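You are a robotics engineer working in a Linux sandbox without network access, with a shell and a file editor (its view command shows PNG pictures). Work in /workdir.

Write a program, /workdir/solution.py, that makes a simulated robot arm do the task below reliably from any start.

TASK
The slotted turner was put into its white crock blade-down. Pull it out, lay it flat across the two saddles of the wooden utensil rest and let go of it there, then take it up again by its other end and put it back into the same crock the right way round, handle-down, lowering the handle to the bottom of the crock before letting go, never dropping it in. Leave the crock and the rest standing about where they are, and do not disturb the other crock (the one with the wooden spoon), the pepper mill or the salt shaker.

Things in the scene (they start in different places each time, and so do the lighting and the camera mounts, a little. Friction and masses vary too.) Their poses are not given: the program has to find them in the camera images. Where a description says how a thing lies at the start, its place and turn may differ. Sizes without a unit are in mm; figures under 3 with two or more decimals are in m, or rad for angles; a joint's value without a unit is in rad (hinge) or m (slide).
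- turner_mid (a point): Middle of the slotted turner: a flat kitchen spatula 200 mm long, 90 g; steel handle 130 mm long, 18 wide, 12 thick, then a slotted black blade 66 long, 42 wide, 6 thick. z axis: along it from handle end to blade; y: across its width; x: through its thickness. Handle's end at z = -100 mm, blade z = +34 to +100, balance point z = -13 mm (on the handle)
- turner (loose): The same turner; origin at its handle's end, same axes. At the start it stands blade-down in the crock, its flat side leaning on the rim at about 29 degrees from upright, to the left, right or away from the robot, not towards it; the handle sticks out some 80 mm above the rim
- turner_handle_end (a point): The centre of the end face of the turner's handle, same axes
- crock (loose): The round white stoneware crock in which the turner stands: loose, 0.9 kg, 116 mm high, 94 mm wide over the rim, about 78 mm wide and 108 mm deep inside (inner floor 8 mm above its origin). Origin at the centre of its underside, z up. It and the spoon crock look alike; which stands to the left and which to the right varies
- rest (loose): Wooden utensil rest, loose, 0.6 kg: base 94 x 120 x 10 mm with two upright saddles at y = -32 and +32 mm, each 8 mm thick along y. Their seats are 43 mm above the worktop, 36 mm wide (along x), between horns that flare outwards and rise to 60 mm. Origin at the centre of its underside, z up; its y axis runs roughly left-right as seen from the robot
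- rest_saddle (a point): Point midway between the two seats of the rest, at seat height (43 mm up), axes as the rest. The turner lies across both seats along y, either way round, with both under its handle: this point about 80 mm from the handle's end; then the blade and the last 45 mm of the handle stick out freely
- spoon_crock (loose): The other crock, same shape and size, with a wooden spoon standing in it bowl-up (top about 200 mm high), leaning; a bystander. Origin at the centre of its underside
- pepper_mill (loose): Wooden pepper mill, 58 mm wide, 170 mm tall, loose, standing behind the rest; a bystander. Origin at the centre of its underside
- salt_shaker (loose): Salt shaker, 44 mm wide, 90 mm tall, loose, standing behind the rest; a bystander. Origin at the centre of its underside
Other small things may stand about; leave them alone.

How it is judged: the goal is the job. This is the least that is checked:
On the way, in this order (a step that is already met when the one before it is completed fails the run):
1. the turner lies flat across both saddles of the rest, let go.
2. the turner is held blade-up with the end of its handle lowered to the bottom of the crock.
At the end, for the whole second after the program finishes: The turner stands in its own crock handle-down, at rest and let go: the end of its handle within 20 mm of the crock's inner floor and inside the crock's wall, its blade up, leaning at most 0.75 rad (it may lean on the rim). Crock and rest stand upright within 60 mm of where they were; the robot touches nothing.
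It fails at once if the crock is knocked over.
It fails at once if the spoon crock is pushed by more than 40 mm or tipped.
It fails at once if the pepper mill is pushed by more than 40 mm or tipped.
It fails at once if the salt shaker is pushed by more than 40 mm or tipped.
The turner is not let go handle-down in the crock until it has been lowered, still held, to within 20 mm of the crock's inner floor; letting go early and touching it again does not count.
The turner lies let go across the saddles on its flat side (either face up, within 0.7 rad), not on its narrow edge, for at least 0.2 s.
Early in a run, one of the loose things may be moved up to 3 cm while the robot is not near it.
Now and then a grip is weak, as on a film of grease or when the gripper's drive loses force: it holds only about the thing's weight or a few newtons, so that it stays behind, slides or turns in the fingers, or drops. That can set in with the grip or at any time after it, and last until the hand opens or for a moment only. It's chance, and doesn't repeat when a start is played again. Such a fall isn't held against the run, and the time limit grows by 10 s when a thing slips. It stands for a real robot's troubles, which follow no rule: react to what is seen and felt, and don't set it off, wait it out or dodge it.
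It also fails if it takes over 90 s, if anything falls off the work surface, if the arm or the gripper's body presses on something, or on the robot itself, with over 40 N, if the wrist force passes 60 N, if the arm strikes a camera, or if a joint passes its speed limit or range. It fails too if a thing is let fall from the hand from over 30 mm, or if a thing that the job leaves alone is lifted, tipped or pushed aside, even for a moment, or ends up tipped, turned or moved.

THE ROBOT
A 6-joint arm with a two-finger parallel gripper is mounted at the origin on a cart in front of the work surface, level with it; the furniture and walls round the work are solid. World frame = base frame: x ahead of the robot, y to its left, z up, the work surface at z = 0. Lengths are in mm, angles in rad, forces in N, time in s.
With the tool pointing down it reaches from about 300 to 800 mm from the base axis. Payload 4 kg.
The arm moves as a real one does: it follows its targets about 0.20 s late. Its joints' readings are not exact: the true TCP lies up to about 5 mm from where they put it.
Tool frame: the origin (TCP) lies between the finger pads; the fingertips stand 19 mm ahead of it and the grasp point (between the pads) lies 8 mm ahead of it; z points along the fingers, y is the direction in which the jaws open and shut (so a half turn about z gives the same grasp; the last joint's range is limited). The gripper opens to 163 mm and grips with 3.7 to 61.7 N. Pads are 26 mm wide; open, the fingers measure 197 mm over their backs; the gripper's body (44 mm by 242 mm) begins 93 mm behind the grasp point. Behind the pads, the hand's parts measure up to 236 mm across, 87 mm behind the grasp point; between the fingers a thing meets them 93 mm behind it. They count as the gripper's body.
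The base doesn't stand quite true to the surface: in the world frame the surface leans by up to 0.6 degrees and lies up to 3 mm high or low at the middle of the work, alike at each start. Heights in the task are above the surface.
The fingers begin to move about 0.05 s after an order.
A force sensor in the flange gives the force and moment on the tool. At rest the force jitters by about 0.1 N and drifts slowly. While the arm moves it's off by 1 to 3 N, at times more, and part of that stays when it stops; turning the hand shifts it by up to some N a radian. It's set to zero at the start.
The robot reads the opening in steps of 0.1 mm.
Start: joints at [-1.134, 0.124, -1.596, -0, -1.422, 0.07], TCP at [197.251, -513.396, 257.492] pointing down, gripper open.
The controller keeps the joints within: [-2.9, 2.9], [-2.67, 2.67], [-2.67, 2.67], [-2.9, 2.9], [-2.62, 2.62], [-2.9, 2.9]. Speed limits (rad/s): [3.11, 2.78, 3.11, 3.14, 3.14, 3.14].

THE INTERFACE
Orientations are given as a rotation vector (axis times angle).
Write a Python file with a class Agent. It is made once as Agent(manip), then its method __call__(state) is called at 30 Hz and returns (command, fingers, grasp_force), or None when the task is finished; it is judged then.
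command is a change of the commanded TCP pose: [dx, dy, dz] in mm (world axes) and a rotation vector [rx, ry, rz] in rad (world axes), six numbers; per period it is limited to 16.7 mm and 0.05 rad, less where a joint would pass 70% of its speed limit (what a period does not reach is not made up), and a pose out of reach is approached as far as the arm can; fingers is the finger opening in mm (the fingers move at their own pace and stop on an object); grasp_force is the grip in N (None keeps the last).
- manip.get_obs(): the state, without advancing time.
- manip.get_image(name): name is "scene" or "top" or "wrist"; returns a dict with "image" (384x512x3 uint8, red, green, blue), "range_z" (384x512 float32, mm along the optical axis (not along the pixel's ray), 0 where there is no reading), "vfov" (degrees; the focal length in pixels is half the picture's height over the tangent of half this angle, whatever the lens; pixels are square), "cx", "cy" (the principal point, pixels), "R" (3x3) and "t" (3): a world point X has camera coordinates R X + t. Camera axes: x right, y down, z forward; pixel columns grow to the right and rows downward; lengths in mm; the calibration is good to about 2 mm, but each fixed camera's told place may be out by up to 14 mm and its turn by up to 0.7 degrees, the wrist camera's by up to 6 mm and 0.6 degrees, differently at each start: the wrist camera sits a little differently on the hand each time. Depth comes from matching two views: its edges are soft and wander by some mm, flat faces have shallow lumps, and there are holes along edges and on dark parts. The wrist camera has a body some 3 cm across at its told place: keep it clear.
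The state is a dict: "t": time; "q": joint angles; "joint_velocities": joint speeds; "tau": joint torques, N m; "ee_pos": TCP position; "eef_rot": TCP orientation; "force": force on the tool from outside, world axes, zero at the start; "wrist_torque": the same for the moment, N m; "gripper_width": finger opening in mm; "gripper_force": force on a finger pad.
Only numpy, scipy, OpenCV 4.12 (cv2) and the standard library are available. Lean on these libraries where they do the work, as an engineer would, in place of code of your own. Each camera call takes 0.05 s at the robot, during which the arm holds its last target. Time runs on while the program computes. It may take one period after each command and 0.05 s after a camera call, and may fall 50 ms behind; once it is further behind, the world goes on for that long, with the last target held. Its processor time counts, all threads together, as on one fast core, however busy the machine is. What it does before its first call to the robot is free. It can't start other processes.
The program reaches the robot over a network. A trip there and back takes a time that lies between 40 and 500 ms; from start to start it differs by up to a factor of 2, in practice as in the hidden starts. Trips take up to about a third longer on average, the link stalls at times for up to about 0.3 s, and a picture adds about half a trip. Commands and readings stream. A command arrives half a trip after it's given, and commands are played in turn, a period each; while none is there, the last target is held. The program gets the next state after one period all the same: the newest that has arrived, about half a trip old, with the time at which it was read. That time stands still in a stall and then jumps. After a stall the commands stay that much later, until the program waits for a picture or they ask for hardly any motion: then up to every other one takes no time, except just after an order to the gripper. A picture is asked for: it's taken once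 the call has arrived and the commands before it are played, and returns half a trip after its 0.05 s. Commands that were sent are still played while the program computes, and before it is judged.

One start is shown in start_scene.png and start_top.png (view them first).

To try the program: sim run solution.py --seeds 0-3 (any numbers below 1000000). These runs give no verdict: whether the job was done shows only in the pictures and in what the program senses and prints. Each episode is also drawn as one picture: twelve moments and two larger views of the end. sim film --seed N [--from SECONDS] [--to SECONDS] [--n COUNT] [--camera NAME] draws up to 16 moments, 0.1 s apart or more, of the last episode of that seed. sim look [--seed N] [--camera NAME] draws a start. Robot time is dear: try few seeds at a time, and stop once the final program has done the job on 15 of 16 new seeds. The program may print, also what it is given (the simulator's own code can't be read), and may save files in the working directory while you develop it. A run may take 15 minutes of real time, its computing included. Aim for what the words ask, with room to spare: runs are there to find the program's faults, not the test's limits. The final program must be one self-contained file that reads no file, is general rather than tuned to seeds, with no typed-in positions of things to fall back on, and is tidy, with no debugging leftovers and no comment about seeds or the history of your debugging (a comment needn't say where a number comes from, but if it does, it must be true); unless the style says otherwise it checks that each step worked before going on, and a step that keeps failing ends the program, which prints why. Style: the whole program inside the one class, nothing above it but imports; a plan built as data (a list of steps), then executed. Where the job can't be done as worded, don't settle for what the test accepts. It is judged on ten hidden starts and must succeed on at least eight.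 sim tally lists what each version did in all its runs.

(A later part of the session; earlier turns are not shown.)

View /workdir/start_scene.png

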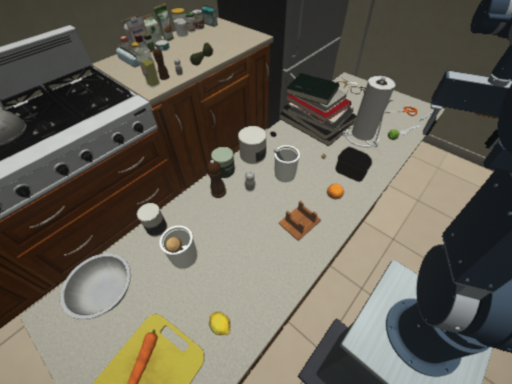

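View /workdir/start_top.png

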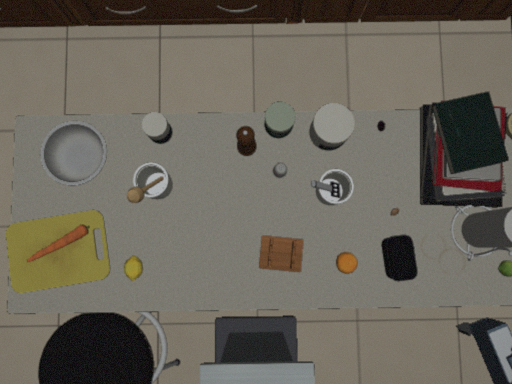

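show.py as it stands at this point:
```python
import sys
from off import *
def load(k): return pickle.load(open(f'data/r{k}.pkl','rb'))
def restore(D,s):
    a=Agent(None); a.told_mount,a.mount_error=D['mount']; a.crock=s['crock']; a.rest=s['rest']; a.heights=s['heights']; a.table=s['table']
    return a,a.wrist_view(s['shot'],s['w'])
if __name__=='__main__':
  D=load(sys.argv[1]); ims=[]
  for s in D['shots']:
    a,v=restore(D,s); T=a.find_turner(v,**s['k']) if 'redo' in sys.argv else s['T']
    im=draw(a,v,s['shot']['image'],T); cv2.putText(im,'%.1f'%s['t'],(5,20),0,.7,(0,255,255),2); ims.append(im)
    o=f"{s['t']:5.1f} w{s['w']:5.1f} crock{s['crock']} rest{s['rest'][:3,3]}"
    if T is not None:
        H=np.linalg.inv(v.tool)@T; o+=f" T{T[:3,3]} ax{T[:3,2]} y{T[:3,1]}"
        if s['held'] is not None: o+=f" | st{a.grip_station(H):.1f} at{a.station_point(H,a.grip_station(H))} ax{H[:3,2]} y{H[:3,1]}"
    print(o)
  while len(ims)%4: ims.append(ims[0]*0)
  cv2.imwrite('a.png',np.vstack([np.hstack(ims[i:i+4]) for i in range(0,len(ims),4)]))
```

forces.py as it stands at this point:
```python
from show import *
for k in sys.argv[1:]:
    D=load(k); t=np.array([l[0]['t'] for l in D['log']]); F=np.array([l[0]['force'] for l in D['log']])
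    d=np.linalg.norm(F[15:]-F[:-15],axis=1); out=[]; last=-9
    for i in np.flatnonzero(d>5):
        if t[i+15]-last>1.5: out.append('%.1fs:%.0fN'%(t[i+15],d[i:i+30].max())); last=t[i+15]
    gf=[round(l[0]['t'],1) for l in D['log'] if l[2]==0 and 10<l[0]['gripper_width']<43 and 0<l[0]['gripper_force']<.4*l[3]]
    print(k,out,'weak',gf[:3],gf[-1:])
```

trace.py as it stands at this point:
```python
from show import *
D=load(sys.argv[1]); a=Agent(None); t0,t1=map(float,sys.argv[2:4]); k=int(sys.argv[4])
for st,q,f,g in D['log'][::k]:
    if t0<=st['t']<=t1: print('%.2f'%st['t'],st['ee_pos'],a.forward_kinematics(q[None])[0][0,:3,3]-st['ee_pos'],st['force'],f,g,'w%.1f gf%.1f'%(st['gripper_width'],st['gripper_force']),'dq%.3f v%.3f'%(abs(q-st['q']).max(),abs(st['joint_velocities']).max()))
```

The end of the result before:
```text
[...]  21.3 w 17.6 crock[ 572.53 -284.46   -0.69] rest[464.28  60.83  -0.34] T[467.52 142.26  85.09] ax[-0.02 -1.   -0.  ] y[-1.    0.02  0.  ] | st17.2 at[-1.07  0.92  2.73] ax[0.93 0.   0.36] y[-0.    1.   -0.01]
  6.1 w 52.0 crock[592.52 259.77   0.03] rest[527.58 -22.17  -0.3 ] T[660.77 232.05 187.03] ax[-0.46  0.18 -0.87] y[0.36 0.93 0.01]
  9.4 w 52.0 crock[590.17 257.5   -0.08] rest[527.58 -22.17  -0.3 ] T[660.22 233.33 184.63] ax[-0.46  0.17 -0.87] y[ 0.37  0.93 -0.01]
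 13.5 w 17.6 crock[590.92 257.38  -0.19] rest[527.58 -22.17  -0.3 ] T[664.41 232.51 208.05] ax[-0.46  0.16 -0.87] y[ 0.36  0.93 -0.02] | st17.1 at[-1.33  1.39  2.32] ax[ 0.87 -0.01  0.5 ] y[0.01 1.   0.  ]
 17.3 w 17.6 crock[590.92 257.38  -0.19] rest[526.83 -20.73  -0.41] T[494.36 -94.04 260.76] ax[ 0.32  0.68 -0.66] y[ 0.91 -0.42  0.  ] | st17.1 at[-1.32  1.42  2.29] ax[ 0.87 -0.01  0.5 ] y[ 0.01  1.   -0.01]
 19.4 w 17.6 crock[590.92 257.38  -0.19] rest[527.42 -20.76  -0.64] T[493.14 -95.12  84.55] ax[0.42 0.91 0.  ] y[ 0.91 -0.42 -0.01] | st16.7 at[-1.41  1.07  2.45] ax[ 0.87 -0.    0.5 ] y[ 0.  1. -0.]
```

```bash
cd /workdir; cat > inject.py <<'E'

import os, json
def _claim():
    for sc in json.load(open('/workdir/scen.json')):
        try: os.mkdir('/workdir/claims/'+'_'.join(map(str,sc))); return sc
        except FileExistsError: pass
def _tweak(s,r):
    if not hasattr(s,'sc'): s.sc=_claim(); s.t0=None; s.over=False; print('SCENARIO',s.sc)
    kind,event,delay=s.sc[:3]; t=s.state['t']; c,f,g=r
    if s.t0 is None:
        if event in('handle','blade'):
            if s.held is not None and s.held_end==event: s.t0=t+delay
        elif any(event in e[1] for e in s.events): s.t0=t+delay
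    if s.t0 is not None and t>=s.t0 and not s.over:
        if not hasattr(s,'n'): s.n=0; print('  inject at',t)
        s.n+=1
        if f>0 or (kind=='drop' and s.n>12) or (kind=='moment' and s.n>20): s.over=True
        elif kind=='drop': f=s.WIDTH[s.held_end]+5
        else: g=3.7
    return c,f,g
Agent.tweak=_tweak
E
cat > go.sh <<'E'
rm -rf claims; mkdir claims; echo "$2" > scen.json; python3 mkdev.py inject.py; sim run dev.py --seeds $1 | grep -v "survey' done"
E
bash go.sh 10-15 '[["weak","handle",0],["weak","by handle",1.0],["drop","by handle",1.5],["weak","blade",0],["weak","by blade",1.0],["drop","by blade",1.0]]'
```

```text
seed 10: ran (85.44 s, 2.23 s of it while the program computed)
  peaks (forces smoothed over 0.04 s; joint_speed as a share of its limit): {'wrist_N': 10.27, 'joint_speed': 0.55}
  printed:
    SCENARIO ['weak', 'by handle', 1.0]
    [ 14.1 s] 'take by handle' done
      inject at 15.1083
    [ 22.3 s] the turner sags in the fingers; setting it down
    [ 26.4 s] 'lay on rest' done
    [ 29.6 s] 'check lying' done
    [ 37.3 s] 'take by blade' done
    [ 39.7 s] the turner has moved in the fingers; lining it up again
    [ 47.1 s] 'stand in crock' done
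    [ 56.0 s] 'check standing' failed: the turner is nowhere to be seen
    [ 63.0 s] 'take by blade' failed: the turner is nowhere to be seen
    [ 69.8 s] 'take by blade' failed: the turner is nowhere to be seen
    [ 76.9 s] 'take by blade' failed: the turner is nowhere to be seen
    [ 83.9 s] 'take by blade' failed: the turner is nowhere to be seen
    [ 83.9 s] giving up, as 'take by blade' keeps failing: the turner is nowhere to be seen
    key 612727
seed 11: ran (57.78 s, 1.53 s of it while the program computed)
  peaks (forces smoothed over 0.04 s; joint_speed as a share of its limit): {'wrist_N': 22.75, 'joint_speed': 0.54}
  printed:
    SCENARIO ['drop', 'by handle', 1.5]
    [ 13.1 s] 'take by handle' done
      inject at 14.625
    [ 15.7 s] 'lay on rest' failed: the turner slipped out of the fingers
    [ 26.4 s] 'take by handle' done
    [ 34.3 s] 'lay on rest' done
    [ 37.2 s] 'check lying' done
    [ 44.6 s] 'take by blade' done
    [ 52.8 s] 'stand in crock' done
    [ 56.2 s] 'check standing' done
    key 622981
seed 12: ran (48.55 s, 1.16 s of it while the program computed)
  peaks (forces smoothed over 0.04 s; joint_speed as a share of its limit): {'wrist_N': 13.97, 'joint_speed': 0.54}
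  printed:
    SCENARIO ['weak', 'handle', 0]
      inject at 11.825
    [ 13.9 s] 'take by handle' done
    [ 25.5 s] 'lay on rest' done
    [ 28.4 s] 'check lying' done
    [ 35.8 s] 'take by blade' done
    [ 44.1 s] 'stand in crock' done
    [ 47.0 s] 'check standing' done
    key 619523
seed 13: ran (59.73 s, 1.43 s of it while the program computed)
  peaks (forces smoothed over 0.04 s; joint_speed as a share of its limit): {'wrist_N': 22.89, 'joint_speed': 0.54}
  printed:
    SCENARIO ['weak', 'blade', 0]
    [ 14.7 s] 'take by handle' done
    [ 23.3 s] 'lay on rest' done
    [ 26.2 s] 'check lying' done
      inject at 32.0833
    [ 35.8 s] 'take by blade' failed: the turner slipped in the fingers on lifting
    [ 46.6 s] 'take by blade' done
    [ 54.8 s] 'stand in crock' done
    [ 58.2 s] 'check standing' done
    key 618995
seed 14: ran (46.68 s, 1.63 s of it while the program computed)
  peaks (forces smoothed over 0.04 s; joint_speed as a share of its limit): {'wrist_N': 9.75, 'joint_speed': 0.54}
  printed:
    SCENARIO ['weak', 'by blade', 1.0]
    [ 12.6 s] 'take by handle' done
    [ 20.8 s] 'lay on rest' done
    [ 23.6 s] 'check lying' done
    [ 31.0 s] 'take by blade' done
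      inject at 32.0833
    [ 33.6 s] the turner has moved in the fingers; lining it up again
    [ 40.0 s] 'stand in crock' done
    [ 45.1 s] 'check standing' done
    key 632425
seed 15: ran (45.43 s, 2.07 s of it while the program computed)
  peaks (forces smoothed over 0.04 s; joint_speed as a share of its limit): {'wrist_N': 1.84, 'joint_speed': 0.53}
  printed:
    SCENARIO ['drop', 'by blade', 1.0]
    [ 13.5 s] 'take by handle' done
    [ 23.4 s] 'lay on rest' done
    [ 26.2 s] 'check lying' done
    [ 33.7 s] 'take by blade' done
      inject at 34.75
    [ 35.8 s] 'stand in crock' failed: the turner slipped out of the fingers
    [ 38.8 s] 'take by blade' failed: no free way to grasp the blade
    [ 40.5 s] 'take by handle' failed: no free way to grasp the handle
    [ 41.6 s] 'take by handle' failed: no free way to grasp the handle
    [ 42.7 s] 'take by handle' failed: no free way to grasp the handle
    [ 43.8 s] 'take by handle' failed: no free way to grasp the handle
    [ 43.8 s] giving up, as 'take by handle' keeps failing: no free way to grasp the handle
    key 619407
seed 10 drawn, picture: /workdir/pics/film_21_10.png
seed 11 drawn, picture: /workdir/pics/film_21_11.png
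seed 12 drawn, picture: /workdir/pics/film_21_12.png
seed 13 drawn, picture: /workdir/pics/film_21_13.png
seed 14 drawn, picture: /workdir/pics/film_21_14.png
seed 15 drawn, picture: /workdir/pics/film_21_15.png
6 run
```

```bash
cd /workdir; python3 show.py 619407 | tail -6| cut -c1-260; cp a.png b.png; python3 show.py 612727 | cut -c1-260; python3 forces.py 612727 622981 619523 618995 632425 619407
```

View /workdir/a.png

View /workdir/b.png

```text
 33.0 w 41.5 crock[595.96 202.28   2.17] rest[463.98 -38.51  -1.12] T[464.22  42.29  70.42] ax[ 0.03 -1.    0.01] y[-1.   -0.03  0.02] | st167.7 at[-0.71  2.55  3.95] ax[-0.98  0.03 -0.19] y[-0.03 -1.   -0.01]
 38.8 w 74.0 crock[597.57 204.59  -0.12] rest[463.98 -38.51  -1.12] T[508.22 144.81   6.42] ax[ 0.86 -0.52 -0.01] y[ 0.52  0.86 -0.01]
 40.5 w 52.0 crock[597.09 202.95  -0.06] rest[463.98 -38.51  -1.12] T[508.   144.43   6.24] ax[ 0.86 -0.51 -0.01] y[ 0.51  0.86 -0.  ]
 41.6 w 52.0 crock[597.16 202.73  -0.08] rest[463.98 -38.51  -1.12] T[508.02 144.76   6.31] ax[ 0.86 -0.52 -0.01] y[0.52 0.85 0.02]
 42.7 w 52.0 crock[597.21 203.13  -0.07] rest[463.98 -38.51  -1.12] T[508.32 145.     6.41] ax[ 0.85 -0.52 -0.01] y[ 0.52  0.85 -0.01]
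 43.8 w 52.0 crock[597.13 203.01  -0.07] rest[463.98 -38.51  -1.12] T[508.11 144.77   6.5 ] ax[ 0.86 -0.52 -0.01] y[ 0.52  0.86 -0.  ]
  6.0 w 52.0 crock[631.29 175.83  -0.32] rest[456.04  28.5   -0.83] T[653.87 105.43 186.45] ax[-0.16  0.47 -0.87] y[-0.94 -0.33 -0.01]
  9.0 w 52.0 crock[627.71 176.47  -0.63] rest[449.32  28.46   2.27] T[653.88 107.81 180.96] ax[-0.17  0.46 -0.87] y[-0.95 -0.3   0.02]
 13.2 w 17.6 crock[628.08 175.63  -0.41] rest[449.74  28.24   2.28] T[657.47 103.58 205.42] ax[-0.19  0.46 -0.87] y[-0.95 -0.32  0.03] | st19.1 at[-0.53  1.89  2.83] ax[ 0.98 -0.02  0.19] y[-0.02 -1.    0.01]
 18.3 w 18.0 crock[628.4  173.75   0.53] rest[454.57  28.42  -0.2 ] T[467.94 100.52 263.52] ax[-0.13 -0.57 -0.81] y[ 0.97 -0.25  0.02] | st17.1 at[-1.7   1.71  1.83] ax[ 0.73 -0.01  0.68] y[-0. -1. -0.]
 22.3 w 18.0 crock[628.4  173.75   0.53] rest[452.91  29.24  -0.26] T[436.09 -52.08  93.12] ax[ 0.21  0.91 -0.35] y[-0.97  0.23  0.01] | st18.2 at[-0.67  1.17  0.33] ax[0.44 0.   0.9 ] y[ 0.01 -1.   -0.  ]
 29.6 w 52.0 crock[628.4  173.75   0.53] rest[452.5   30.82  -0.08] T[437.25 -46.52  48.22] ax[0.21 0.98 0.01] y[-0.98  0.21  0.01]
 32.6 w 74.0 crock[628.4  173.75   0.53] rest[454.04  28.78  -0.13] T[434.88 -47.35  48.52] ax[0.23 0.97 0.  ] y[-0.97  0.23 -0.01]
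 36.7 w 41.5 crock[628.4  173.75   0.53] rest[454.23  28.96  -0.2 ] T[435.14 -48.26  72.13] ax[0.21 0.98 0.01] y[-0.98  0.21 -0.02] | st168.3 at[0.03 2.57 3.92] ax[-1.    0.02 -0.01] y[0.02 1.   0.01]
 39.7 w 41.5 crock[628.4  173.75   0.53] rest[454.23  28.96  -0.2 ] T[629.46 182.27 137.43] ax[0.05 0.12 0.99] y[-0.96  0.26  0.02] | st171.5 at[-0.77  0.84  5.42] ax[-0.99  0.   -0.14] y[-0.    1.    0.01]
 41.3 w 41.5 crock[628.4  173.75   0.53] rest[454.23  28.96  -0.2 ] T[629.07 172.99 140.32] ax[-0.  0.  1.] y[-0.86  0.51 -0.01] | st173.2 at[-0.75  1.25  5.3 ] ax[-0.99  0.01 -0.14] y[0.   1.   0.02]
 45.9 w 41.8 crock[630.33 170.09  -0.54] rest[454.23  28.96  -0.2 ] T[624.68 174.89   8.73] ax[ 0.04 -0.01  1.  ] y[-0.87  0.5   0.04] | st173.2 at[-0.7  -1.04  5.54] ax[-0.99 -0.03 -0.13] y[-0.04  1.    0.02]
 50.4 w 74.0 crock[631.08 175.75  -0.3 ] rest[454.23  28.96  -0.2 ]
 52.3 w 74.0 crock[629.36 176.91   0.11] rest[453.66  29.68  -0.63]
 54.0 w 74.0 crock[629.36 176.91   0.11] rest[453.28  30.61  -0.13]
 56.0 w 74.0 crock[631.05 175.55  -0.32] rest[454.51  28.75  -0.91]
 57.6 w 74.0 crock[631.1  175.9   -0.32] rest[454.51  28.75  -0.91]
 59.2 w 74.0 crock[629.47 176.85   0.11] rest[453.3   29.82  -0.59]
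 61.0 w 74.0 crock[629.47 176.85   0.11] rest[453.66  29.7   -0.1 ]
 63.0 w 74.0 crock[631.11 175.93  -0.33] rest[455.06  28.33  -0.95]
 64.5 w 74.0 crock[631.14 175.84  -0.3 ] rest[455.06  28.33  -0.95]
 66.2 w 74.0 crock[629.4  176.6    0.09] rest[453.12  29.75  -0.46]
 67.8 w 74.0 crock[629.4  176.6    0.09] rest[453.62  29.97  -0.08]
 69.8 w 74.0 crock[631.27 175.96  -0.35] rest[455.61  28.24  -1.06]
 71.5 w 74.0 crock[631.21 175.9   -0.31] rest[455.61  28.24  -1.06]
 73.1 w 74.0 crock[629.21 176.95   0.08] rest[454.58  29.46  -0.62]
 74.8 w 74.0 crock[629.21 176.95   0.08] rest[453.54  30.15  -0.18]
 76.9 w 74.0 crock[631.26 175.77  -0.33] rest[455.    28.64  -1.05]
 78.4 w 74.0 crock[631.26 175.68  -0.32] rest[455.    28.64  -1.05]
 80.2 w 74.0 crock[629.36 176.77   0.07] rest[453.25  29.81  -0.51]
 81.9 w 74.0 crock[629.36 176.77   0.07] rest[452.76  30.13  -0.12]
 83.9 w 74.0 crock[631.12 176.13  -0.33] rest[454.7   28.7   -0.99]
612727 ['45.5s:11N'] weak [15.3, 15.3, 15.4] [38.6]
622981 ['33.0s:25N', '51.2s:10N'] weak [10.9, 10.9, 14.8] [14.8]
619523 ['42.6s:14N'] weak [12.0, 12.0, 12.1] [24.3]
618995 ['21.8s:24N', '53.2s:12N'] weak [32.3, 32.3, 32.4] [34.7]
632425 ['19.6s:11N', '38.5s:9N'] weak [10.5, 32.3, 32.3] [38.6]
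619407 [] weak [19.5, 19.6, 19.6] [35.1]
```

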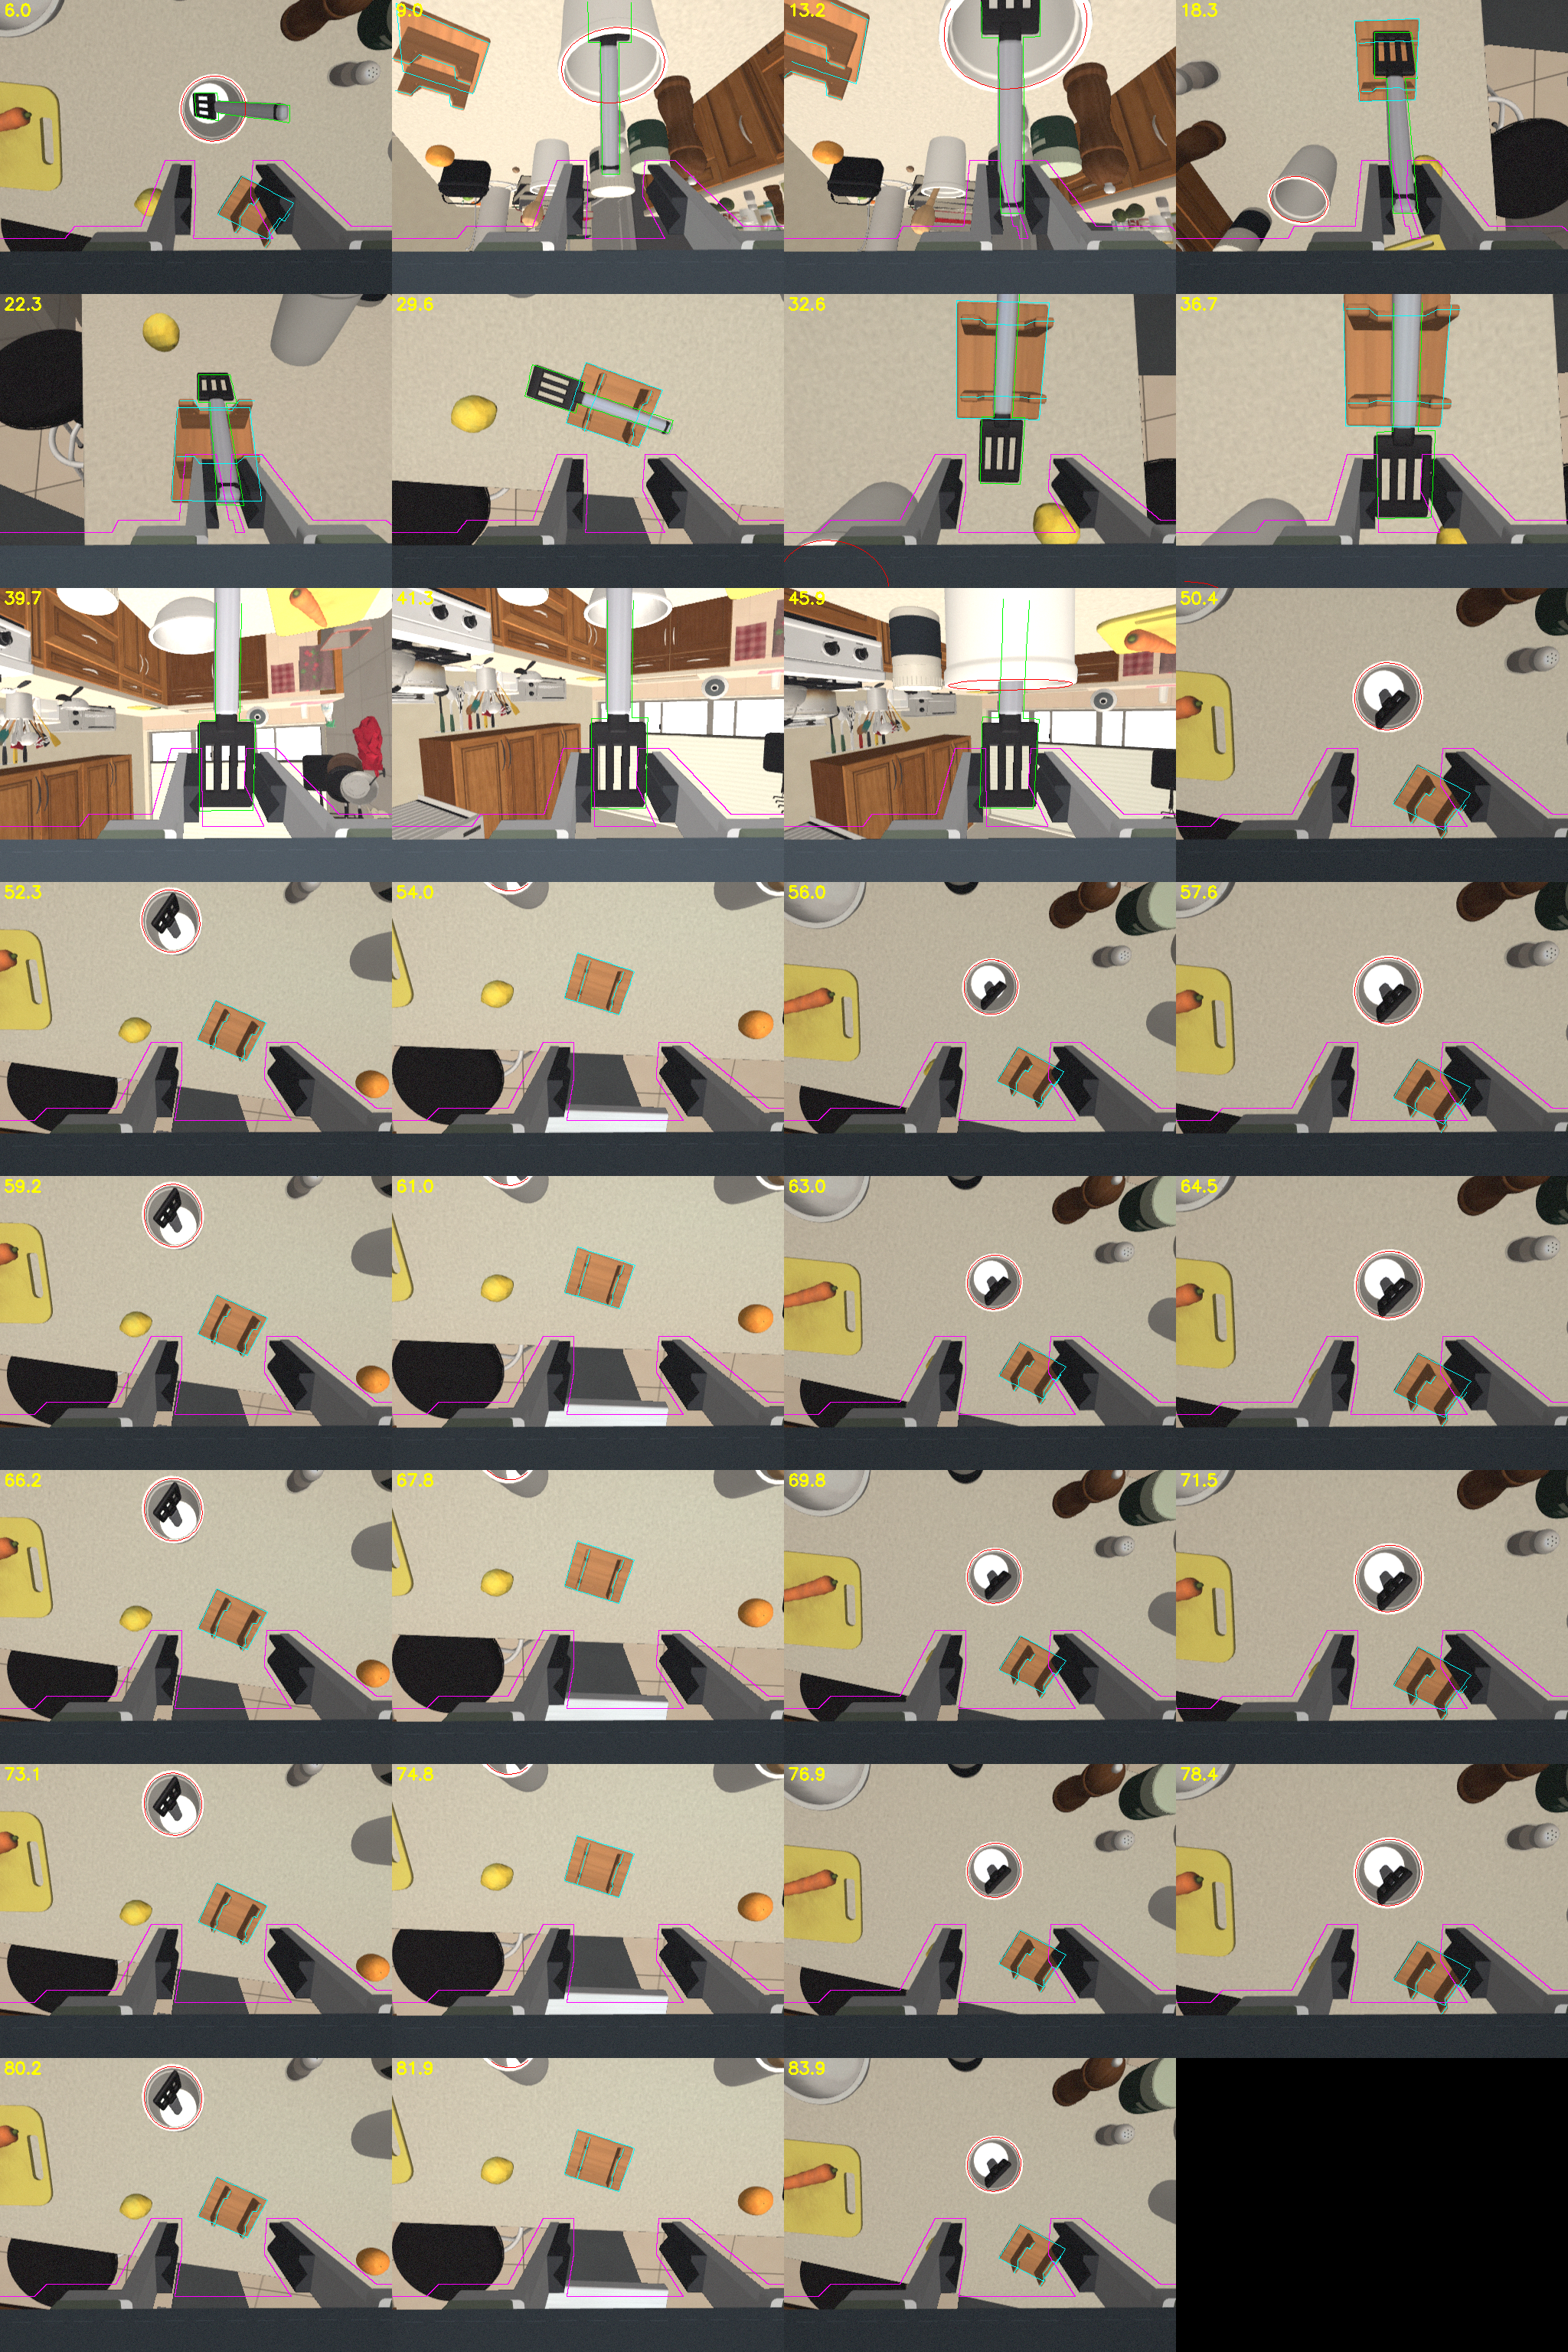

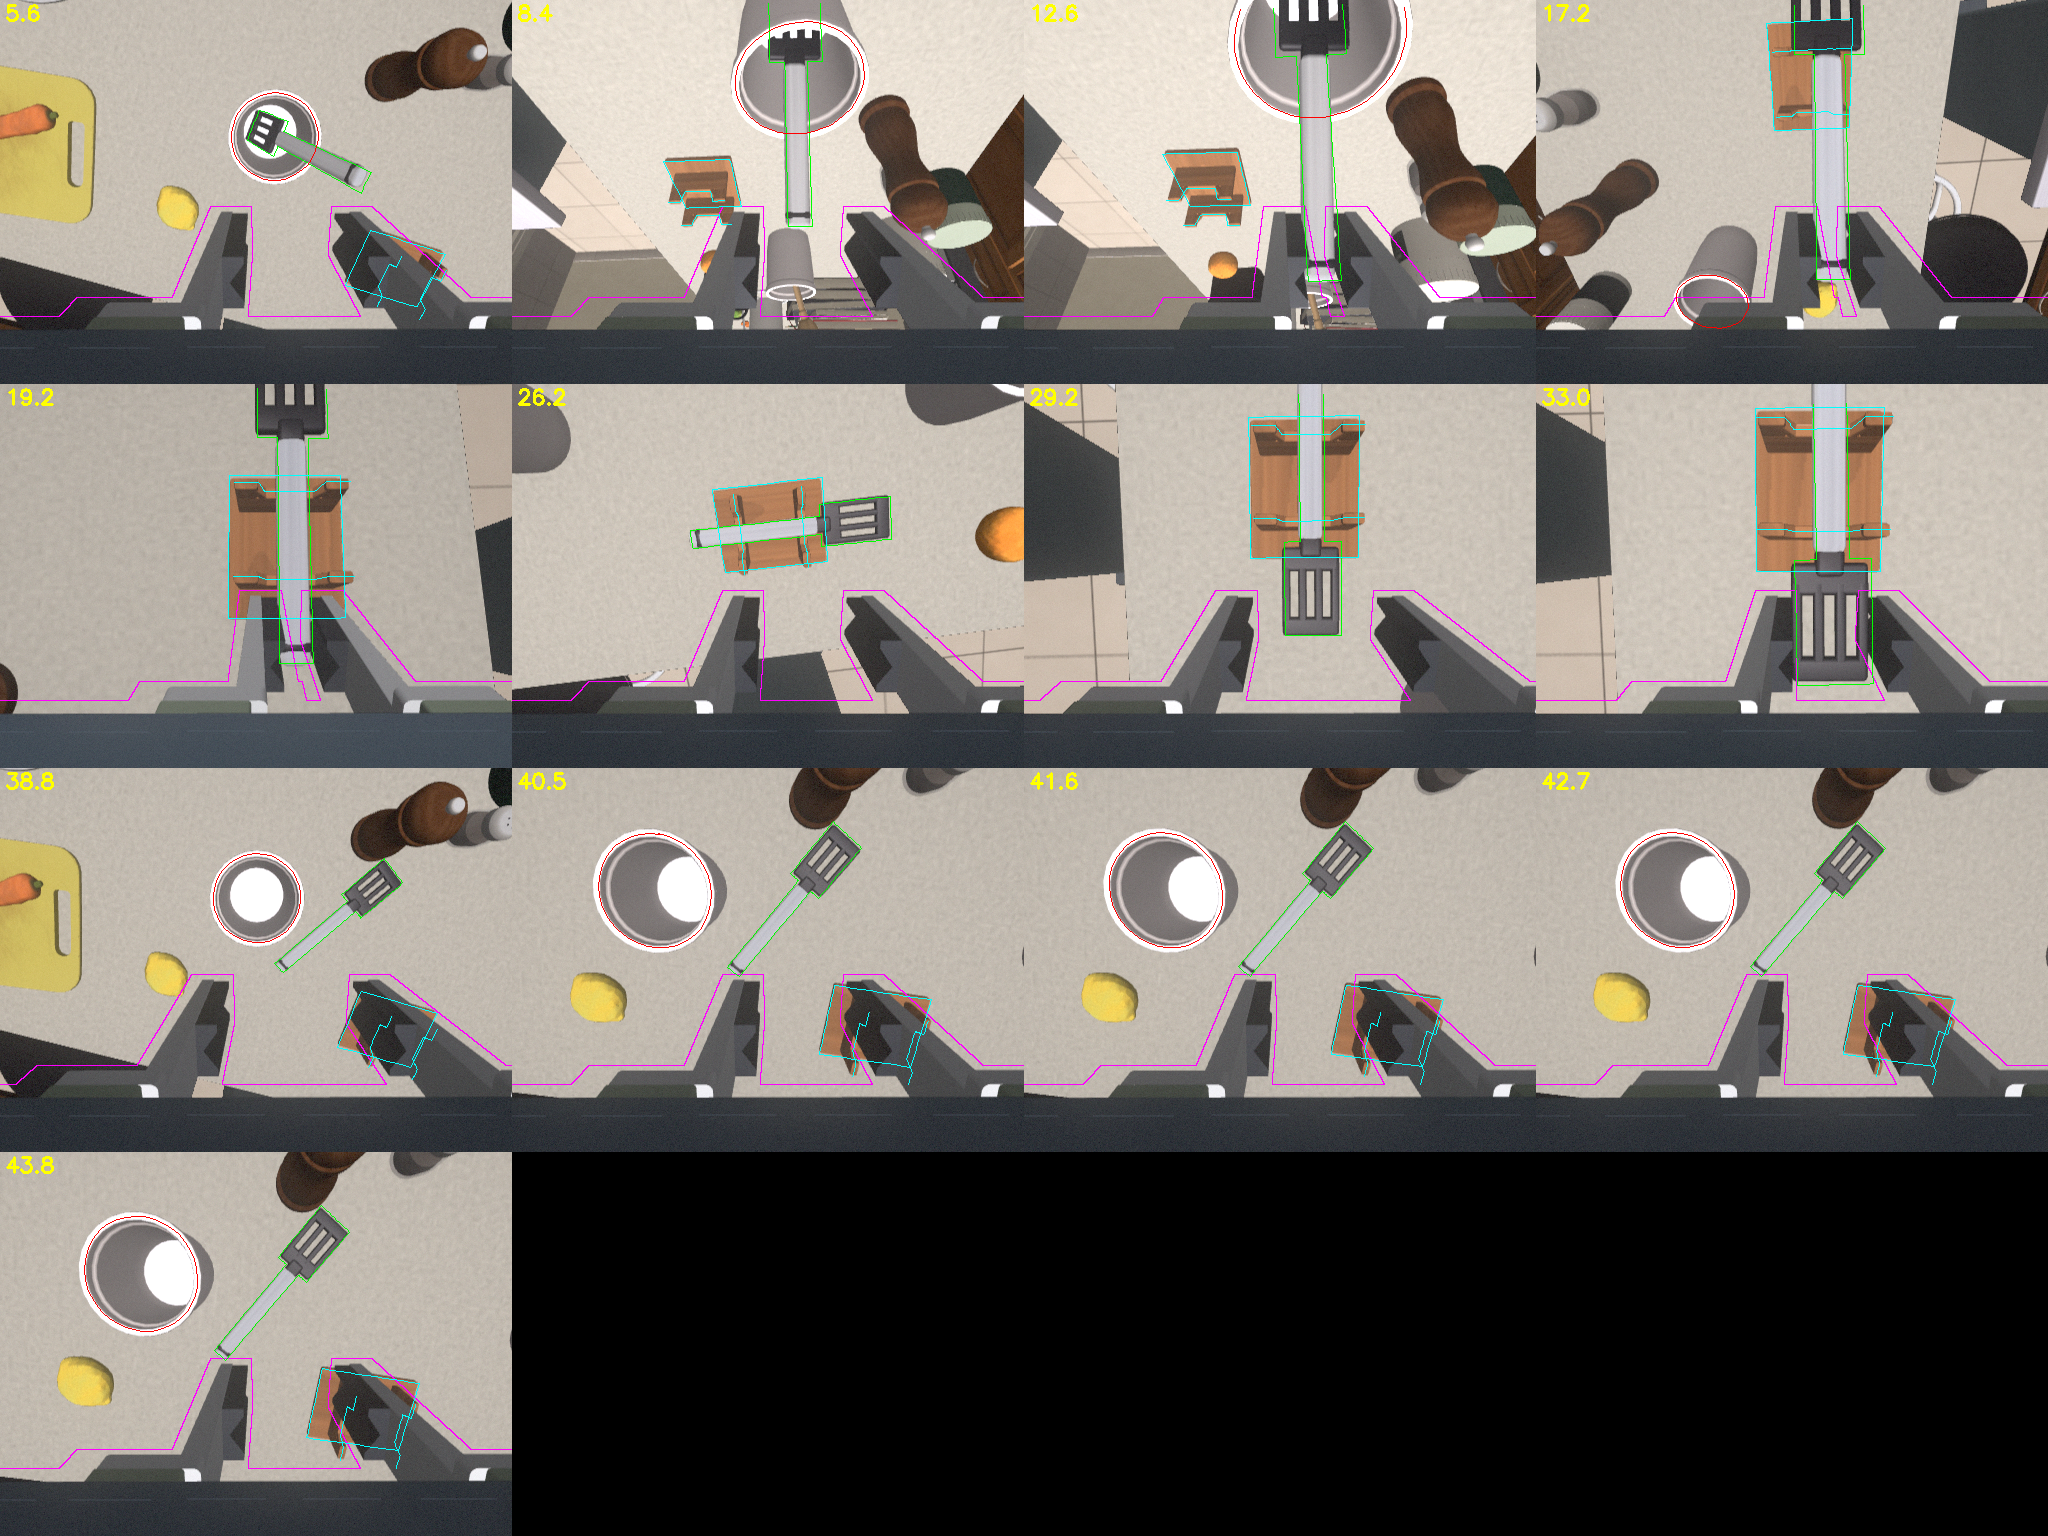

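```bash
cd /workdir; python3 trace.py 612727 34.8 40 4 | cut -d']' -f1,3-; echo; python3 trace.py 619407 19 23 4| cut -d']' -f1,3-;  python3 show.py 619523 | cut -c1-260 | sed -n 3,7p; python3 show.py 632425 | cut -c1-260 | tail -6; python3 show.py 622981 | cut -c1-260 | sed -n 3,9p
```

```text
34.88 [473.46 115.98  53.47] [-0.01  0.21  0.3 ] 0.0 48.0 w74.0 gf0.0 dq0.003 v0.009
35.01 [473.62 116.02  53.43] [-0.07  0.59  0.77] 0.0 48.0 w74.0 gf0.0 dq0.003 v0.003
35.15 [473.28 115.92  52.95] [-0.11  0.46  0.58] 0.0 48.0 w66.0 gf0.0 dq0.003 v0.004
35.27 [473.16 115.87  52.75] [0.15 0.41 0.53] 0.0 48.0 w44.6 gf0.0 dq0.002 v0.002
35.42 [473.17 115.89  52.75] [-0.06  0.55  1.01] 0.0 48.0 w41.5 gf48.0 dq0.002 v0.001
35.50 [473.17 115.88  52.74] [0.01 0.53 1.15] 0.0 48.0 w41.5 gf48.0 dq0.009 v0.002
35.67 [473.17 115.88  52.74] [0.03 0.6  1.14] 0.0 48.0 w41.5 gf48.0 dq0.033 v0.002
35.77 [473.17 115.88  52.73] [0.01 0.44 1.14] 0.0 48.0 w41.5 gf48.0 dq0.050 v0.001
35.94 [470.41 114.95  56.21] [-0.27  0.15 -1.71] 0.0 48.0 w41.5 gf48.0 dq0.036 v0.145
36.08 [471.21 115.2   66.95] [ 0.21  1.   -0.72] 0.0 48.0 w41.5 gf48.0 dq0.017 v0.132
36.20 [473.79 116.06  75.43] [ 0.45  1.36 -0.45] 0.0 48.0 w41.5 gf48.0 dq0.005 v0.060
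36.33 [473.37 115.91  77.  ] [-0.39  0.35 -0.79] 0.0 48.0 w41.5 gf48.0 dq0.002 v0.023
36.74 [473.09 115.82  77.39] [-0.25  0.06 -0.83] 0.0 48.0 w41.5 gf48.0 dq0.003 v0.002
36.86 [473.08 115.8   77.42] [-0.17  0.   -0.82] 0.0 48.0 w41.5 gf48.0 dq0.031 v0.004
37.00 [473.   115.79  77.82] [-0.13 -0.29 -0.74] 0.0 48.0 w41.5 gf48.0 dq0.080 v0.026
37.14 [472.22 115.51  82.75] [-0.29  0.06 -1.95] 0.0 48.0 w41.5 gf48.0 dq0.097 v0.177
37.27 [472.57 115.6   97.39] [-0.78  0.98 -2.53] 0.0 48.0 w41.5 gf48.0 dq0.070 v0.291
37.41 [474.69 116.28 119.22] [0.21 0.87 0.07] 0.0 48.0 w41.5 gf48.0 dq0.044 v0.226
37.53 [475.07 116.39 129.71] [ 0.44  0.71 -0.39] 0.0 48.0 w41.5 gf48.0 dq0.091 v0.105
37.67 [473.25 115.75 132.3 ] [ 0.43  0.14 -2.09] 0.0 48.0 w41.5 gf48.0 dq0.242 v0.124
37.81 [474.71 118.88 143.04] [-1.84  0.42 -2.81] 0.0 48.0 w41.5 gf48.0 dq0.374 v0.470
37.94 [486.87 125.65 164.56] [-0.18  1.12 -1.32] 0.0 48.0 w41.5 gf48.0 dq0.446 v0.901
38.02 [498.36 131.22 179.79] [-0.44  1.06 -1.74] 0.0 48.0 w41.5 gf48.0 dq0.528 v1.065
38.20 [524.99 143.69 210.51] [ 0.27 -0.03 -0.45] 0.0 48.0 w41.5 gf48.0 dq0.496 v1.138
38.34 [545.73 154.29 233.65] [ 0.33  1.06 -0.45] 0.0 48.0 w41.5 gf48.0 dq0.495 v1.179
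38.45 [561.92 162.65 250.99] [-0.42 -0.02  0.52] 0.0 48.0 w41.5 gf48.0 dq0.524 v1.204
38.59 [582.88 173.3  272.4 ] [ 0.82  2.77 -2.78] 0.0 48.0 w41.5 gf48.2 dq0.459 v1.213
38.73 [603.77 183.68 294.14] [ 0.02  1.1  -0.23] 0.0 48.0 w41.5 gf48.0 dq0.307 v1.194
38.86 [619.16 191.16 306.07] [-0.15  0.91  0.69] 0.0 48.0 w41.5 gf48.0 dq0.168 v0.977
38.99 [629.83 195.3  309.64] [-0.08  1.46  0.08] 0.0 48.0 w41.5 gf48.0 dq0.069 v0.498
39.14 [635.38 196.71 309.62] [-0.35  0.63  0.32] 0.0 48.0 w41.5 gf48.0 dq0.023 v0.171
39.27 [637.11 197.11 309.73] [-0.89  0.89  0.16] 0.0 48.0 w41.5 gf48.0 dq0.010 v0.062
39.42 [637.49 197.19 309.01] [-0.07  1.46  0.59] 0.0 48.0 w41.5 gf48.0 dq0.004 v0.017
39.83 [637.63 196.95 307.7 ] [-0.3   1.15  0.44] 0.0 48.0 w41.5 gf48.0 dq0.014 v0.003
39.95 [637.63 196.92 307.62] [-0.32  1.16  0.32] 0.0 48.0 w41.5 gf48.0 dq0.094 v0.002

19.23 [470.32  26.53  87.29] [-0.1  -0.32 -0.44] 0.0 48.0 w17.6 gf48.0 dq0.002 v0.003
19.43 [470.24  26.61  87.16] [-0.36 -0.19 -0.29] 0.0 48.0 w17.6 gf48.0 dq0.014 v0.002
19.56 [470.23  26.59  87.1 ] [-0.21 -0.53  0.18] 0.0 48.0 w17.9 gf15.3 dq0.026 v0.005
19.69 [470.3   26.88  84.64] [ 0.29 -0.02  0.67] 0.0 48.0 w17.9 gf14.5 dq0.027 v0.072
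19.82 [468.84  26.87  77.54] [ 0.06 -0.02  0.57] 0.0 48.0 w17.9 gf14.5 dq0.031 v0.088
19.96 [467.66  26.81  72.11] [-0.06 -0.02  0.23] 0.0 48.0 w17.9 gf14.5 dq0.036 v0.066
20.08 [468.24  27.11  67.97] [ 0.17  0.27 -0.07] 0.0 48.0 w17.9 gf14.5 dq0.026 v0.091
20.23 [468.08  27.01  61.11] [ 0.34 -0.05  0.02] 0.0 48.0 w17.9 gf14.5 dq0.013 v0.084
20.36 [467.45  26.29  56.54] [ 0.34  0.06 -0.21] 0.0 48.0 w17.9 gf14.5 dq0.006 v0.031
20.49 [467.84  26.12  55.75] [ 0.68 -0.31  0.58] 0.0 48.0 w17.9 gf14.5 dq0.004 v0.010
20.62 [468.14  26.1   55.71] [ 0.38 -0.63  0.53] 0.0 48.0 w17.9 gf14.5 dq0.005 v0.003
20.74 [468.28  26.1   55.66] [ 0.44 -0.96  0.37] 0.0 48.0 w17.9 gf14.5 dq0.005 v0.007
20.88 [468.22  26.09  55.03] [ 0.21 -0.62  0.44] 0.0 48.0 w17.9 gf14.5 dq0.005 v0.009
21.01 [468.09  26.    54.34] [-0.26 -0.47  1.57] 0.0 48.0 w17.9 gf14.5 dq0.006 v0.009
21.16 [468.1   26.03  53.68] [-0.55 -0.77  1.87] 0.0 48.0 w17.9 gf14.5 dq0.006 v0.012
21.29 [468.08  26.01  52.92] [ 0.62 -0.39  1.93] 0.0 48.0 w17.9 gf14.5 dq0.006 v0.010
21.42 [468.08  26.03  52.31] [ 0.57 -0.7   1.9 ] 0.0 48.0 w17.9 gf14.5 dq0.006 v0.009
21.55 [468.06  26.03  51.64] [ 0.87 -0.67  2.1 ] 0.0 48.0 w17.9 gf14.5 dq0.006 v0.009
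21.69 [468.05  26.05  50.94] [ 0.58 -0.6   2.08] 0.0 48.0 w17.9 gf14.5 dq0.006 v0.010
21.81 [468.04  26.04  50.37] [ 0.65 -0.14  1.93] 0.0 48.0 w17.9 gf14.5 dq0.006 v0.010
21.96 [468.04  26.05  49.64] [0.28 0.23 1.55] 0.0 48.0 w17.9 gf14.5 dq0.006 v0.010
22.09 [468.01  26.03  48.98] [ 0.36 -0.04  2.03] 0.0 48.0 w17.9 gf14.5 dq0.004 v0.011
22.22 [468.    25.9   48.36] [ 0.16 -0.3   1.68] 0.0 48.0 w17.9 gf14.5 dq0.003 v0.009
22.34 [467.99  25.87  47.98] [ 0.76 -0.26  1.98] 52.0 48.0 w17.9 gf14.5 dq0.002 v0.003
22.49 [467.92  25.86  47.82] [ 0.11 -0.4   0.88] 52.0 48.0 w22.2 gf0.0 dq0.002 v0.002
22.60 [467.78  25.8   47.71] [ 0.11 -0.86  0.57] 52.0 48.0 w40.8 gf0.0 dq0.002 v0.001
22.76 [467.78  25.81  47.7 ] [ 0.25 -0.35  0.52] 52.0 48.0 w51.6 gf0.0 dq0.002 v0.001
22.88 [467.87  25.86  47.68] [-0.19 -0.31  0.78] 52.0 48.0 w52.0 gf0.0 dq0.023 v0.001
 13.1 w 18.0 crock[ 568.52 -240.67   -0.72] rest[481.76  22.84  -0.38] T[ 606.78 -308.13  206.64] ax[-0.23  0.43 -0.88] y[ 0.91  0.42 -0.03] | st18.4 at[-0.59  1.83  2.91] ax[ 0.98 -0.    0.2 ] y[0.   1.   0.02]
 17.9 w 18.0 crock[ 568.52 -240.67   -0.72] rest[485.82  23.71  -0.9 ] T[477.61  96.4  264.96] ax[ 0.03 -0.57 -0.82] y[-1.   -0.06  0.01] | st17.2 at[-0.77  1.35  0.8 ] ax[ 0.72 -0.    0.69] y[-0.  1.  0.]
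 21.8 w 18.0 crock[ 568.52 -240.67   -0.72] rest[484.97  23.98  -1.01] T[490.56 -59.02  84.24] ax[-0.06  1.    0.  ] y[ 1.    0.06 -0.  ] | st18.0 at[-0.79  1.09  0.82] ax[0.72 0.   0.69] y[-0.01  1.    0.  ]
 28.4 w 52.0 crock[ 568.52 -240.67   -0.72] rest[486.03  24.75  -0.8 ] T[489.62 -53.54  47.41] ax[-0.07  1.    0.01] y[1.   0.07 0.01]
 31.3 w 74.0 crock[ 568.52 -240.67   -0.72] rest[486.34  23.63  -0.77] T[491.69 -56.03  47.75] ax[-0.07  1.    0.  ] y[1.   0.07 0.  ]
 30.3 w 41.5 crock[ 671.26 -204.79   -0.95] rest[420.15 -44.82  -0.31] T[437.81  31.5   71.72] ax[-0.19 -0.98  0.  ] y[-0.98  0.19  0.01] | st170.2 at[-2.05  1.66  2.59] ax[-0.78  0.01 -0.63] y[-0.01 -1.   -0.01]
 33.6 w 42.0 crock[ 667.11 -203.3    -0.71] rest[420.15 -44.82  -0.31] T[ 707.07 -238.9   138.44] ax[-0.1   0.08  0.99] y[-0.71 -0.7  -0.01] | st171.9 at[-0.72  1.08  0.41] ax[-0.48  0.   -0.87] y[ 0.   -1.   -0.01]
 34.9 w 42.0 crock[ 666.69 -202.29   -0.85] rest[420.15 -44.82  -0.31] T[ 667.35 -203.82  141.04] ax[-0.  0.  1.] y[-0.71 -0.7  -0.  ] | st171.3 at[-0.57  1.3   0.32] ax[-0.48  0.   -0.88] y[ 0.01 -1.   -0.01]
 38.8 w 42.0 crock[ 667.26 -201.24   -0.87] rest[420.15 -44.82  -0.31] T[ 666.4  -202.5     9.32] ax[ 0.01 -0.    1.  ] y[-0.7  -0.72  0.  ] | st173.0 at[-0.69  1.23  0.4 ] ax[-0.49  0.01 -0.87] y[-0.01 -1.   -0.  ]
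 43.2 w 74.0 crock[ 671.61 -201.8    -0.67] rest[420.15 -44.82  -0.31]
 45.1 w 74.0 crock[ 671.51 -198.56   -0.16] rest[420.15 -44.82  -0.31] T[ 670.77 -200.33    6.98] ax[-0.02 -0.01  1.  ] y[-0.65 -0.76 -0.02]
 12.2 w 17.6 crock[561.72 286.83  -0.28] rest[435.77  26.6   -0.92] T[567.95 209.29 206.9 ] ax[-0.02  0.49 -0.87] y[ 1.    0.03 -0.01] | st17.7 at[-1.28  2.04  2.25] ax[ 0.87 -0.01  0.5 ] y[ 0.02  1.   -0.01]
 18.5 w 52.0 crock[561.72 286.83  -0.28] rest[432.66  26.57  -0.26] T[ 499.36 -209.84    7.54] ax[-0.62  0.79 -0.01] y[ 0.79  0.62 -0.01]
 21.8 w 52.0 crock[561.72 286.83  -0.28] rest[432.66  26.57  -0.26] T[ 498.96 -206.57    5.74] ax[-0.63  0.78 -0.  ] y[ 0.78  0.63 -0.  ]
 25.8 w 17.6 crock[561.72 286.83  -0.28] rest[432.66  26.57  -0.26] T[ 500.03 -206.52   29.84] ax[-0.62  0.78  0.  ] y[0.78 0.62 0.  ] | st80.6 at[ 0.02  1.64 15.73] ax[ 1.  0. -0.] y[-0.  1. -0.]
 28.5 w 17.6 crock[561.72 286.83  -0.28] rest[435.16  29.41  -0.42] T[458.02 -53.73 251.27] ax[-0.29  0.94 -0.2 ] y[0.96 0.29 0.01] | st80.5 at[-0.    2.72 15.44] ax[ 1.   -0.01  0.  ] y[ 0.01  1.   -0.02]
 30.4 w 17.6 crock[561.72 286.83  -0.28] rest[434.1   29.1   -0.11] T[453.94 -50.41  85.23] ax[-0.25  0.97  0.  ] y[ 0.97  0.25 -0.01] | st80.1 at[-0.01  0.21 15.61] ax[1.   0.03 0.  ] y[-0.03  1.   -0.01]
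 37.2 w 52.0 crock[561.72 286.83  -0.28] rest[433.31  26.45   0.09] T[459.8  -51.1   49.68] ax[-0.32  0.95 -0.01] y[0.95 0.32 0.01]
```

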